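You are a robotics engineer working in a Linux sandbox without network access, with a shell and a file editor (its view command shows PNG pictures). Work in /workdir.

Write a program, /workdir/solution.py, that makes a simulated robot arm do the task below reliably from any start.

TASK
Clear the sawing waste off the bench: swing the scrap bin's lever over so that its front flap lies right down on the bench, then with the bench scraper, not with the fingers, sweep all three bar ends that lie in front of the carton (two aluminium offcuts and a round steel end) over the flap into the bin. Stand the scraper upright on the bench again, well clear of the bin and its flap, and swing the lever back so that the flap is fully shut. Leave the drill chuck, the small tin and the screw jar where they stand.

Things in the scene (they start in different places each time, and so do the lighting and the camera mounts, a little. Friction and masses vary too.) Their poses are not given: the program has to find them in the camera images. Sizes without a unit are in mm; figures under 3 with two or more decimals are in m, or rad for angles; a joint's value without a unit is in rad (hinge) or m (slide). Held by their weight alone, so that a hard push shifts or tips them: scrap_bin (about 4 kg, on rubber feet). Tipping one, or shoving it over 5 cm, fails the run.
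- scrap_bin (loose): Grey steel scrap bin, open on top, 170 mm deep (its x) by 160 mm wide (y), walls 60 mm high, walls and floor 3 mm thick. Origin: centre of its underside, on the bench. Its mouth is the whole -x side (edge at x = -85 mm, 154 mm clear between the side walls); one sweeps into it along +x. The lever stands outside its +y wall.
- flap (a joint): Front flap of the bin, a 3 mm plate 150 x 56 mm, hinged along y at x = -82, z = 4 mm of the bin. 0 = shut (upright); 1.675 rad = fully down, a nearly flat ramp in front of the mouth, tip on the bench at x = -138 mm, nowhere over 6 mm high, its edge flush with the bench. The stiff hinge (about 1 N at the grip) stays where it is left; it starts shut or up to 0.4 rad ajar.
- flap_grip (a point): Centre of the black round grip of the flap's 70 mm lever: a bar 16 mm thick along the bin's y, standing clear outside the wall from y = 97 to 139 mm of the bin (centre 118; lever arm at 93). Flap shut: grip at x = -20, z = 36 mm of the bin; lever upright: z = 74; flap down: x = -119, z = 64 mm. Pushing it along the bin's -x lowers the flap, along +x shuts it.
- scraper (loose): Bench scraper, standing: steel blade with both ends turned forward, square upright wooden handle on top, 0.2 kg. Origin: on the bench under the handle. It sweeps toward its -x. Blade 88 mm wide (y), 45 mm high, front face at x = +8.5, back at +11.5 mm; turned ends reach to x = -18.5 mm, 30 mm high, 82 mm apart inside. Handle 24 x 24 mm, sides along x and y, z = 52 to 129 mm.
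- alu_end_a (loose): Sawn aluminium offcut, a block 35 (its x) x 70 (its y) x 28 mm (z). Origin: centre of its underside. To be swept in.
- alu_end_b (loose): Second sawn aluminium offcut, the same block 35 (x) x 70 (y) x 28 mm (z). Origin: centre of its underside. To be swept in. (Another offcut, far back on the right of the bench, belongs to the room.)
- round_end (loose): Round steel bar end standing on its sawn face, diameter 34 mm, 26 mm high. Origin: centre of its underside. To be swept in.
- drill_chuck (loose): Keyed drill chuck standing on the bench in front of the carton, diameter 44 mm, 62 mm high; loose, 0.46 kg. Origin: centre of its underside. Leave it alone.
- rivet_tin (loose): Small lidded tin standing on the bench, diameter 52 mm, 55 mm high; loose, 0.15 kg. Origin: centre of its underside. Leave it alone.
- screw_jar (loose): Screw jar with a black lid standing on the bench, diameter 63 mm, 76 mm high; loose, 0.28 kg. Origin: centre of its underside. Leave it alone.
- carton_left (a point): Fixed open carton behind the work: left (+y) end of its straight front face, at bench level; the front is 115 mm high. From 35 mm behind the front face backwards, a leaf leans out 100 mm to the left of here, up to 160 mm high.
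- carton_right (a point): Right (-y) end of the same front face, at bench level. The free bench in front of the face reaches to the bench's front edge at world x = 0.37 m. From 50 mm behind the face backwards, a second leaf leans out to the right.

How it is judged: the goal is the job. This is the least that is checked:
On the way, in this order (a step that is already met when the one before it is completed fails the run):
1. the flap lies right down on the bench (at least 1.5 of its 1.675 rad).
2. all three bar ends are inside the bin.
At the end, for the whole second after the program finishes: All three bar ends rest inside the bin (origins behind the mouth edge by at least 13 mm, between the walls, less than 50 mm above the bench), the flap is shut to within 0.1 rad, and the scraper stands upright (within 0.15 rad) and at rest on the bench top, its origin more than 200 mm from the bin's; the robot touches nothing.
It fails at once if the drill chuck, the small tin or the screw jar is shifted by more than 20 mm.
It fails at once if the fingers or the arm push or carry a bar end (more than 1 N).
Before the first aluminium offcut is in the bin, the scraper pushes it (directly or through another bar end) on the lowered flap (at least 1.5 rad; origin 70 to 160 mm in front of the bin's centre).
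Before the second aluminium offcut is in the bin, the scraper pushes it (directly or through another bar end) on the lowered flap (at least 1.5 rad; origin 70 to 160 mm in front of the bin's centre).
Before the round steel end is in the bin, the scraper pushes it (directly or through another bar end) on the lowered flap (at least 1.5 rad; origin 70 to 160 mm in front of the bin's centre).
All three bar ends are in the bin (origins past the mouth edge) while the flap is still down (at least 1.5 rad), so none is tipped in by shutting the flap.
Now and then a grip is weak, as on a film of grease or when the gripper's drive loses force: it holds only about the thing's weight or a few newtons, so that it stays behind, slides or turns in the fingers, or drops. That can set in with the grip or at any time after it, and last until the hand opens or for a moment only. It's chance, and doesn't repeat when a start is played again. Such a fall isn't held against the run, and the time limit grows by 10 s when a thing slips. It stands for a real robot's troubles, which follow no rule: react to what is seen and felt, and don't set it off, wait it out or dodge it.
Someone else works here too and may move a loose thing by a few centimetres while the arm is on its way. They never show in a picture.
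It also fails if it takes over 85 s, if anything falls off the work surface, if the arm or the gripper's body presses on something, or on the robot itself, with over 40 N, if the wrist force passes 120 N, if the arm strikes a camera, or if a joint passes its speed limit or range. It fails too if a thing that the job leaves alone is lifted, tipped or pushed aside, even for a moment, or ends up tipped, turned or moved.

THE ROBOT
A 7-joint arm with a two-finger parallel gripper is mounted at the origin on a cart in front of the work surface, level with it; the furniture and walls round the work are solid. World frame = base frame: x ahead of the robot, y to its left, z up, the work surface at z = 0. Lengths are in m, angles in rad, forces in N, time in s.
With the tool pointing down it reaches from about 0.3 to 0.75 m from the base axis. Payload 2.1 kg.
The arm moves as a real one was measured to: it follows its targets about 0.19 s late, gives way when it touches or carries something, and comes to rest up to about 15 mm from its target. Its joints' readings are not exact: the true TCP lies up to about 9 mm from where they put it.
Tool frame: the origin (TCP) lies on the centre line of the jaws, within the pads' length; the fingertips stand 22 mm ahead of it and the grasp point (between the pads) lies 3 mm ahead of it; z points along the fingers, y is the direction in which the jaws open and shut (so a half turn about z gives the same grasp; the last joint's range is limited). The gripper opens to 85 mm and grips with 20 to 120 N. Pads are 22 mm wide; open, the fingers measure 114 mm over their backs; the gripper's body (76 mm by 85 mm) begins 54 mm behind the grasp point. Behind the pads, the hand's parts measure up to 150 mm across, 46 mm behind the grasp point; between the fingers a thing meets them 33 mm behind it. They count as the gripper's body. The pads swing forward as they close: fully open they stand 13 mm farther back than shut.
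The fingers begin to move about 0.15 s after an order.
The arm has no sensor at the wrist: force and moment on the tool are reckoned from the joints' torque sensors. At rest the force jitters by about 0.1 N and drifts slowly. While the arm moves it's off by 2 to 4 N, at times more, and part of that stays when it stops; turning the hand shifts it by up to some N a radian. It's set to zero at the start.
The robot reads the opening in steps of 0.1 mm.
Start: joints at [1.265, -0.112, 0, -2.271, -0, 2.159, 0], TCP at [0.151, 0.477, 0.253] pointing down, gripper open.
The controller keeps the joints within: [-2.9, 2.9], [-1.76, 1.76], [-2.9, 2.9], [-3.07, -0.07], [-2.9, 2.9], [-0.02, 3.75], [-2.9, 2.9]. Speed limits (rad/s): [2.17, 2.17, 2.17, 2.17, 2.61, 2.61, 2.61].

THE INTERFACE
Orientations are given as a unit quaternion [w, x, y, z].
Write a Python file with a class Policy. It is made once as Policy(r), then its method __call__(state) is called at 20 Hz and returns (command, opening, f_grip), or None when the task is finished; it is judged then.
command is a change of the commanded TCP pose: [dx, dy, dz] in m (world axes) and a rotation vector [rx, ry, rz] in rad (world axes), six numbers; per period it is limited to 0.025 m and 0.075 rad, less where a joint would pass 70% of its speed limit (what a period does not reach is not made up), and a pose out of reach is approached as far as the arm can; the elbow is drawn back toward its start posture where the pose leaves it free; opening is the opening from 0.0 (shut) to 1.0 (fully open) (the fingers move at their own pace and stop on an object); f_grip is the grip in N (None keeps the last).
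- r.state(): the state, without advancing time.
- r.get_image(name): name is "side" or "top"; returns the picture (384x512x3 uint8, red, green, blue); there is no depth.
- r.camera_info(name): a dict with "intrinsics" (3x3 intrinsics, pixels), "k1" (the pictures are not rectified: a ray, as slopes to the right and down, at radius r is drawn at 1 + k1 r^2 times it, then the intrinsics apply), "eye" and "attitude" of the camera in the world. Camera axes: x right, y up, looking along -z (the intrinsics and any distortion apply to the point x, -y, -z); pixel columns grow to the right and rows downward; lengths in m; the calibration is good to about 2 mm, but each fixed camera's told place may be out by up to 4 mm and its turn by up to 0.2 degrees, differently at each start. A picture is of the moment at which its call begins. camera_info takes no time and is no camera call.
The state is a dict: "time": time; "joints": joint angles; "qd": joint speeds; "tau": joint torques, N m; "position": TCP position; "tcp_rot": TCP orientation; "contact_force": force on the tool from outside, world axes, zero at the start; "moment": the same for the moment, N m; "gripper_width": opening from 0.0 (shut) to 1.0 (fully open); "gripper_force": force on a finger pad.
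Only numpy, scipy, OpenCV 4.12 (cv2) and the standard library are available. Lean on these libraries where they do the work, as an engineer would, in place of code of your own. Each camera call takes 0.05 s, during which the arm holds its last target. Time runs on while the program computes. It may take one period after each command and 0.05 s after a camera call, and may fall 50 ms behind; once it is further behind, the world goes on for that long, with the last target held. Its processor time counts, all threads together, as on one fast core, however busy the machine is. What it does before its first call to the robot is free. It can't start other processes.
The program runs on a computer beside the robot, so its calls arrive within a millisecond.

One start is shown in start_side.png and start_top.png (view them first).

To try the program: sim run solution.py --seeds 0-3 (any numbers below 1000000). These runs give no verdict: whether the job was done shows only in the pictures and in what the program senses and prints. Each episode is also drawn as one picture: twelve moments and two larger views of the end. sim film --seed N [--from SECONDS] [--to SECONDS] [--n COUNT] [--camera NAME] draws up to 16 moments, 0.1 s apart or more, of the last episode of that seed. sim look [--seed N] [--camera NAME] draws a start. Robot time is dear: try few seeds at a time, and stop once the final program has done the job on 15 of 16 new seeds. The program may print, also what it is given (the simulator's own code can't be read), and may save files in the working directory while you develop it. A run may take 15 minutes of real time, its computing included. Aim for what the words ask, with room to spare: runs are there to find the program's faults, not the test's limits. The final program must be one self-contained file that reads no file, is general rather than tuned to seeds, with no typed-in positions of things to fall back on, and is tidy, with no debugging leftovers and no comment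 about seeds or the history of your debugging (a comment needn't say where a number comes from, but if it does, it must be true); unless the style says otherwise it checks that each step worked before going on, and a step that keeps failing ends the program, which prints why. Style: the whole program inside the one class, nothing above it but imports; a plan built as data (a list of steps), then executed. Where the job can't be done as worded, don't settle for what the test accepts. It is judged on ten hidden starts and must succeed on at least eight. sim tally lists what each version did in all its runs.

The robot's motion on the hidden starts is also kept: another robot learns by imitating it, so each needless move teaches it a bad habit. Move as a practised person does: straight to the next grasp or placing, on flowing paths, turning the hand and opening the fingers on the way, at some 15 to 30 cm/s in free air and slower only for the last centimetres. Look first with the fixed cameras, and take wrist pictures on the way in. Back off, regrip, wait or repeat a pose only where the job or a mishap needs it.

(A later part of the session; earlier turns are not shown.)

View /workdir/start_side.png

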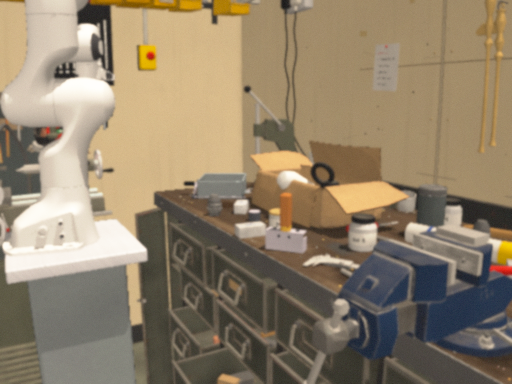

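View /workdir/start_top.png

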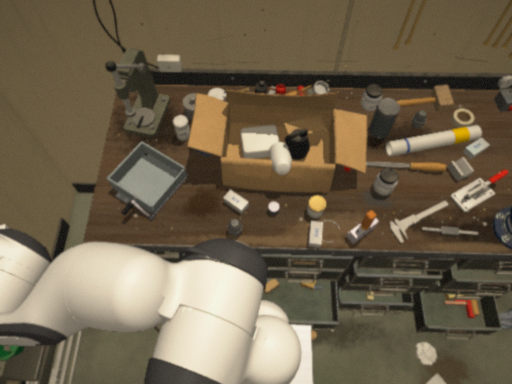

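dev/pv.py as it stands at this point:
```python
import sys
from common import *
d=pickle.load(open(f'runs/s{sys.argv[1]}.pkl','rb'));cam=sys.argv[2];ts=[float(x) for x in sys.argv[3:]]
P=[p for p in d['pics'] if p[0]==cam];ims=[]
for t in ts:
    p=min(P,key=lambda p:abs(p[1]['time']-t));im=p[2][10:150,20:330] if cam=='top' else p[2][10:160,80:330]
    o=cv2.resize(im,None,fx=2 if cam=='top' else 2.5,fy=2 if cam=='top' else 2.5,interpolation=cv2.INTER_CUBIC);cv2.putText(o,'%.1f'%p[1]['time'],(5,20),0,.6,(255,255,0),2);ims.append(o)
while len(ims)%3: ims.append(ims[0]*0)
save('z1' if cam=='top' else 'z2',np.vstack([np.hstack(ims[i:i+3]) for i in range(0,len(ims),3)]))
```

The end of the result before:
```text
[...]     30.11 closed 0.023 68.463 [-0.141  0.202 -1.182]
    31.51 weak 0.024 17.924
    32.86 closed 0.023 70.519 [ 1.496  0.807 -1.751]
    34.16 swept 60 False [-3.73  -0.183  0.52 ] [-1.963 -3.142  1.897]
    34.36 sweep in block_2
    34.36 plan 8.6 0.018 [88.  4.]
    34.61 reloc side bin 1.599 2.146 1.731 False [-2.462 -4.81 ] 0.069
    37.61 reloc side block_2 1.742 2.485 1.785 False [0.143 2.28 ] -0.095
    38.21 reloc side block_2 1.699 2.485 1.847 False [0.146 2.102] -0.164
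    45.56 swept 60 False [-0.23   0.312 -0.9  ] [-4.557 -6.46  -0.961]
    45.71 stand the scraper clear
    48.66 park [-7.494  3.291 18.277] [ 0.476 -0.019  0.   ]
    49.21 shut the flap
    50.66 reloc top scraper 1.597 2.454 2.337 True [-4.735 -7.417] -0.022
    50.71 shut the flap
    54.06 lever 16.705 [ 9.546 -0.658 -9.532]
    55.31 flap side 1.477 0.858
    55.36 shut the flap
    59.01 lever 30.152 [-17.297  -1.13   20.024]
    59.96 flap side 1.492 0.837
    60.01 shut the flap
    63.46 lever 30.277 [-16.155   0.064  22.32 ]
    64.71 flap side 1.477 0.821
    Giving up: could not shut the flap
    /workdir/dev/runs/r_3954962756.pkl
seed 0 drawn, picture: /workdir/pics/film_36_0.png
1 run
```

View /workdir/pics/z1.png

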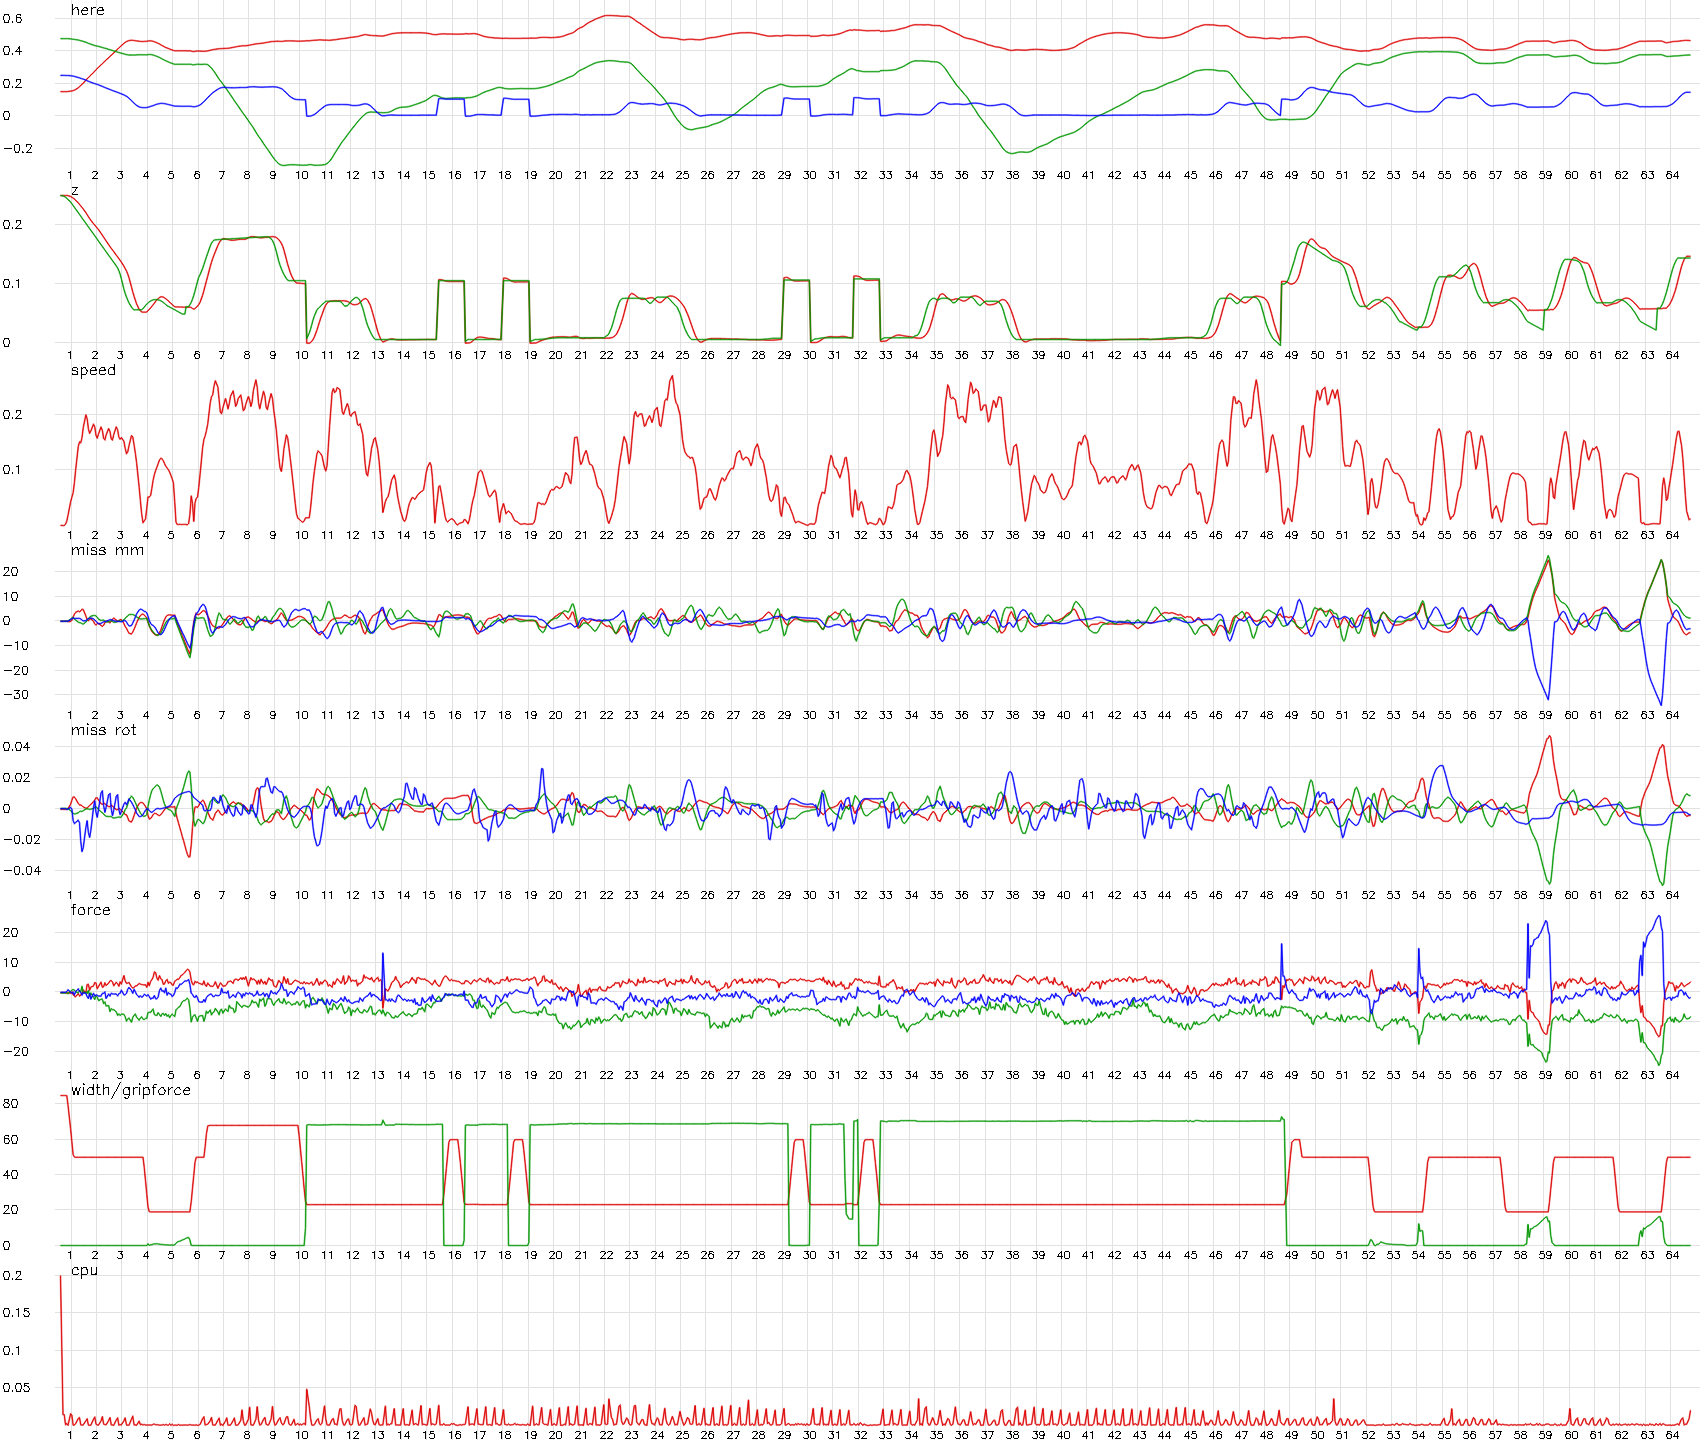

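```bash
cd /workdir/dev; python3 -c "
import pickle
d=pickle.load(open('runs/s0.pkl','rb'))
for n in d['notes']:
    if 'track' in n: print(n)" | awk 'NR<42 || NR%4==0'; python3 pv.py 0 side 10.3 13.3 14.5 15 17.5 28.6 21.9 38.5 48.5 50 55.3 70;  python3 pv.py 0 top 8 10 25 38 48.2 50.6
```

View /workdir/pics/z2.png

View /workdir/pics/z1.png

```text
10.26 track [-1.9  0.2] 1.88 0.94 [0.  0.  0.  0.1] 0.0 0.0 1.881
10.86 track [-0.2  1.7] 2.16 0.94 [-0.6  1.8  0.  -0. ] 0.0 0.0 2.09
11.46 track [0.7 0.6] 2.24 0.93 [-0.7  2.   0.3  0.1] 0.0 -0.04 2.223
12.06 track [1.3 1. ] 1.82 0.91 [-0.6  1.8  0.5  0.2] 0.0 0.0 1.775
12.66 track [0.6 1.5] 1.91 0.86 [-0.2  1.4  0.9  0.6] 0.0 0.0 1.844
13.26 track [-0.5 -1. ] 2.39 0.81 [0.2 1.4 1.5 0.5] 0.0 0.0 2.359
13.61 track [ 0.3 -1.4] 2.24 0.81 [-0.1  1.4  1.2  0.6] 0.002 0.0 2.228
13.96 track [ 0.9 -0.1] 2.03 0.83 [-0.2  1.2  0.9  0.7] 0.0 0.0 2.024
14.31 track [ 1.4 -0.2] 1.93 0.86 [0.  1.1 0.9 0.8] 0.0 0.0 1.927
14.66 track [1.4 0.6] 1.87 0.85 [0.5 0.9 0.8 0.6] 0.0 0.0 1.86
15.01 track [1.1 1.4] 1.89 0.81 [1.5 0.8 0.9 0.1] 0.0 -0.12 1.866
15.36 track [0.9 0.8] 2.04 0.72 [1.5 0.8 0.9 0.1] 0.0 0.0 2.032
16.51 track [-2.8  2. ] 1.88 0.76 [2.3 0.8 1.1 1.9] 0.0 -0.08 1.916
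16.86 track [ 0.  -0.5] 1.92 0.79 [1.2 3.3 1.5 1.8] 0.002 -0.04 1.946
17.21 track [ 1.5 -1.6] 2.02 0.69 [1.2 3.3 1.4 1.7] 0.0 -0.08 2.109
17.56 track [-1.4 -0.8] 1.63 0.84 [1.1 2.5 1.  2.2] 0.0 -0.12 1.659
17.91 track [-1.8 -0.6] 1.66 0.83 [1.1 2.5 1.  2.2] 0.0 0.0 1.642
19.06 track [-0.5 -0.9] 1.63 0.78 [1.4 2.8 1.  0.4] 0.002 -0.04 1.644
19.41 track [-0.6 -1.2] 1.59 0.84 [1.4 2.9 0.9 0.4] 0.0 -0.08 1.658
19.76 track [-1.6 -1. ] 1.57 0.83 [1.4 2.9 0.8 0.3] 0.0 0.0 1.554
20.11 track [-0.1  1.9] 1.76 0.75 [1.5 3.2 0.8 0.2] 0.0 0.0 1.751
20.46 track [3.2 1.2] 1.5 0.86 [1.6 3.4 0.9 0.1] 0.002 0.0 1.45
20.81 track [2.2 1.1] 1.35 0.89 [1.7 2.9 1.  0.3] 0.0 -0.04 1.345
21.16 track [1.7 0.1] 1.33 0.9 [2.1 2.5 1.1 0.2] 0.002 0.08 1.338
21.51 track [2. 0.] 1.64 0.7 [2.3 2.2 1.2 0.2] 0.0 0.0 1.636
21.86 track [ 1.4 -2.9] 1.55 0.69 [2.6 1.9 1.2 0.2] 0.002 0.0 1.542
22.46 track [1.8 1.9] 1.67 0.71 [2.5 1.5 0.8 0.4] 0.0 0.12 1.607
23.06 track [ 1.5 -0.5] 2.07 0.92 [2.9 1.4 1.1 0.3] 0.0 0.0 2.062
23.66 track [-1.3  0.6] 1.76 0.91 [3.2 0.8 0.9 0.5] 0.0 0.0 1.742
24.26 track [-3.   1.9] 1.79 0.88 [3.  1.  1.  0.4] 0.0 0.0 1.682
24.86 track [-3.3  1.2] 1.84 0.81 [2.4 1.6 1.4 0.3] 0.0 0.0 1.798
25.46 track [-3.   0.1] 2.41 0.83 [0.7 3.  2.  0.4] 0.0 0.0 2.409
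25.81 track [-2.7  1.2] 2.36 0.83 [-0.6  3.8  2.1  0.4] 0.0 0.0 2.327
26.16 track [-1.1  0.6] 2.44 0.86 [-1.5  4.4  2.5  0.4] 0.0 0.0 2.421
26.51 track [ 0.4 -0. ] 2.37 0.88 [-1.8  4.7  2.6  0.4] 0.0 0.0 2.374
26.86 track [ 1.7 -0. ] 2.06 0.89 [-1.6  4.6  2.6  0.4] 0.0 0.0 2.06
27.21 track [ 1.5 -1.3] 2.04 0.9 [-1.   4.3  2.6  0.3] 0.002 0.0 2.021
27.56 track [ 3.  -2.2] 1.98 0.92 [-0.1  3.8  2.3 -0.2] 0.002 0.0 1.98
27.91 track [ 2.2 -1.1] 2.05 0.74 [ 1.9  2.7  1.6 -1.4] 0.002 0.0 2.028
28.26 track [ 0.7 -1.1] 2.1 0.73 [ 3.5  2.   1.3 -2.3] 0.002 -0.04 2.084
28.61 track [ 1.3 -1.5] 1.62 0.86 [ 3.9  1.8  1.  -2.6] 0.0 -0.12 1.747
30.46 track [ 1.7 -1.4] 1.71 0.88 [ 3.4  1.1  0.8 -4.6] 0.0 -0.04 1.794
32.86 track [8.  4.2] 1.42 0.76 [ 3.1 -1.2  0.8 -7.9] 0.0 0.04 1.401
34.51 track [4.9 0.6] 1.26 0.86 [ 7.   1.5  1.2 -6.7] 0.002 0.08 1.308
36.91 track [-2.  -0.7] 1.55 0.86 [10.5  2.7  2.6 -6.5] 0.0 0.0 1.543
38.81 track [-1.4 -1.2] 1.73 0.92 [ 7.6  4.6  3.2 -5.8] 0.0 -0.04 1.791
40.21 track [ 2. -1.] 2.23 0.68 [ 7.1  5.2  3.9 -5.9] 0.0 0.0 2.186
41.61 track [-1.7 -1.4] 2.13 0.86 [ 7.6  4.3  2.2 -4.4] 0.002 0.0 2.119
43.01 track [0.5 1.9] 2.08 0.63 [ 7.6  4.1  1.7 -4.9] 0.0 -0.08 2.22
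44.41 track [4.1 1.3] 1.68 0.83 [ 8.1  3.8  1.7 -4.6] 0.0 0.0 1.64
46.06 track [1.  0.7] 1.3 0.89 [ 8.8  3.4  1.5 -3.8] 0.0 0.0 1.297
48.46 track [-1.7 -1.2] 2.44 0.81 [ 7.9  4.4  2.6 -4. ] 0.002 0.0 2.411
```

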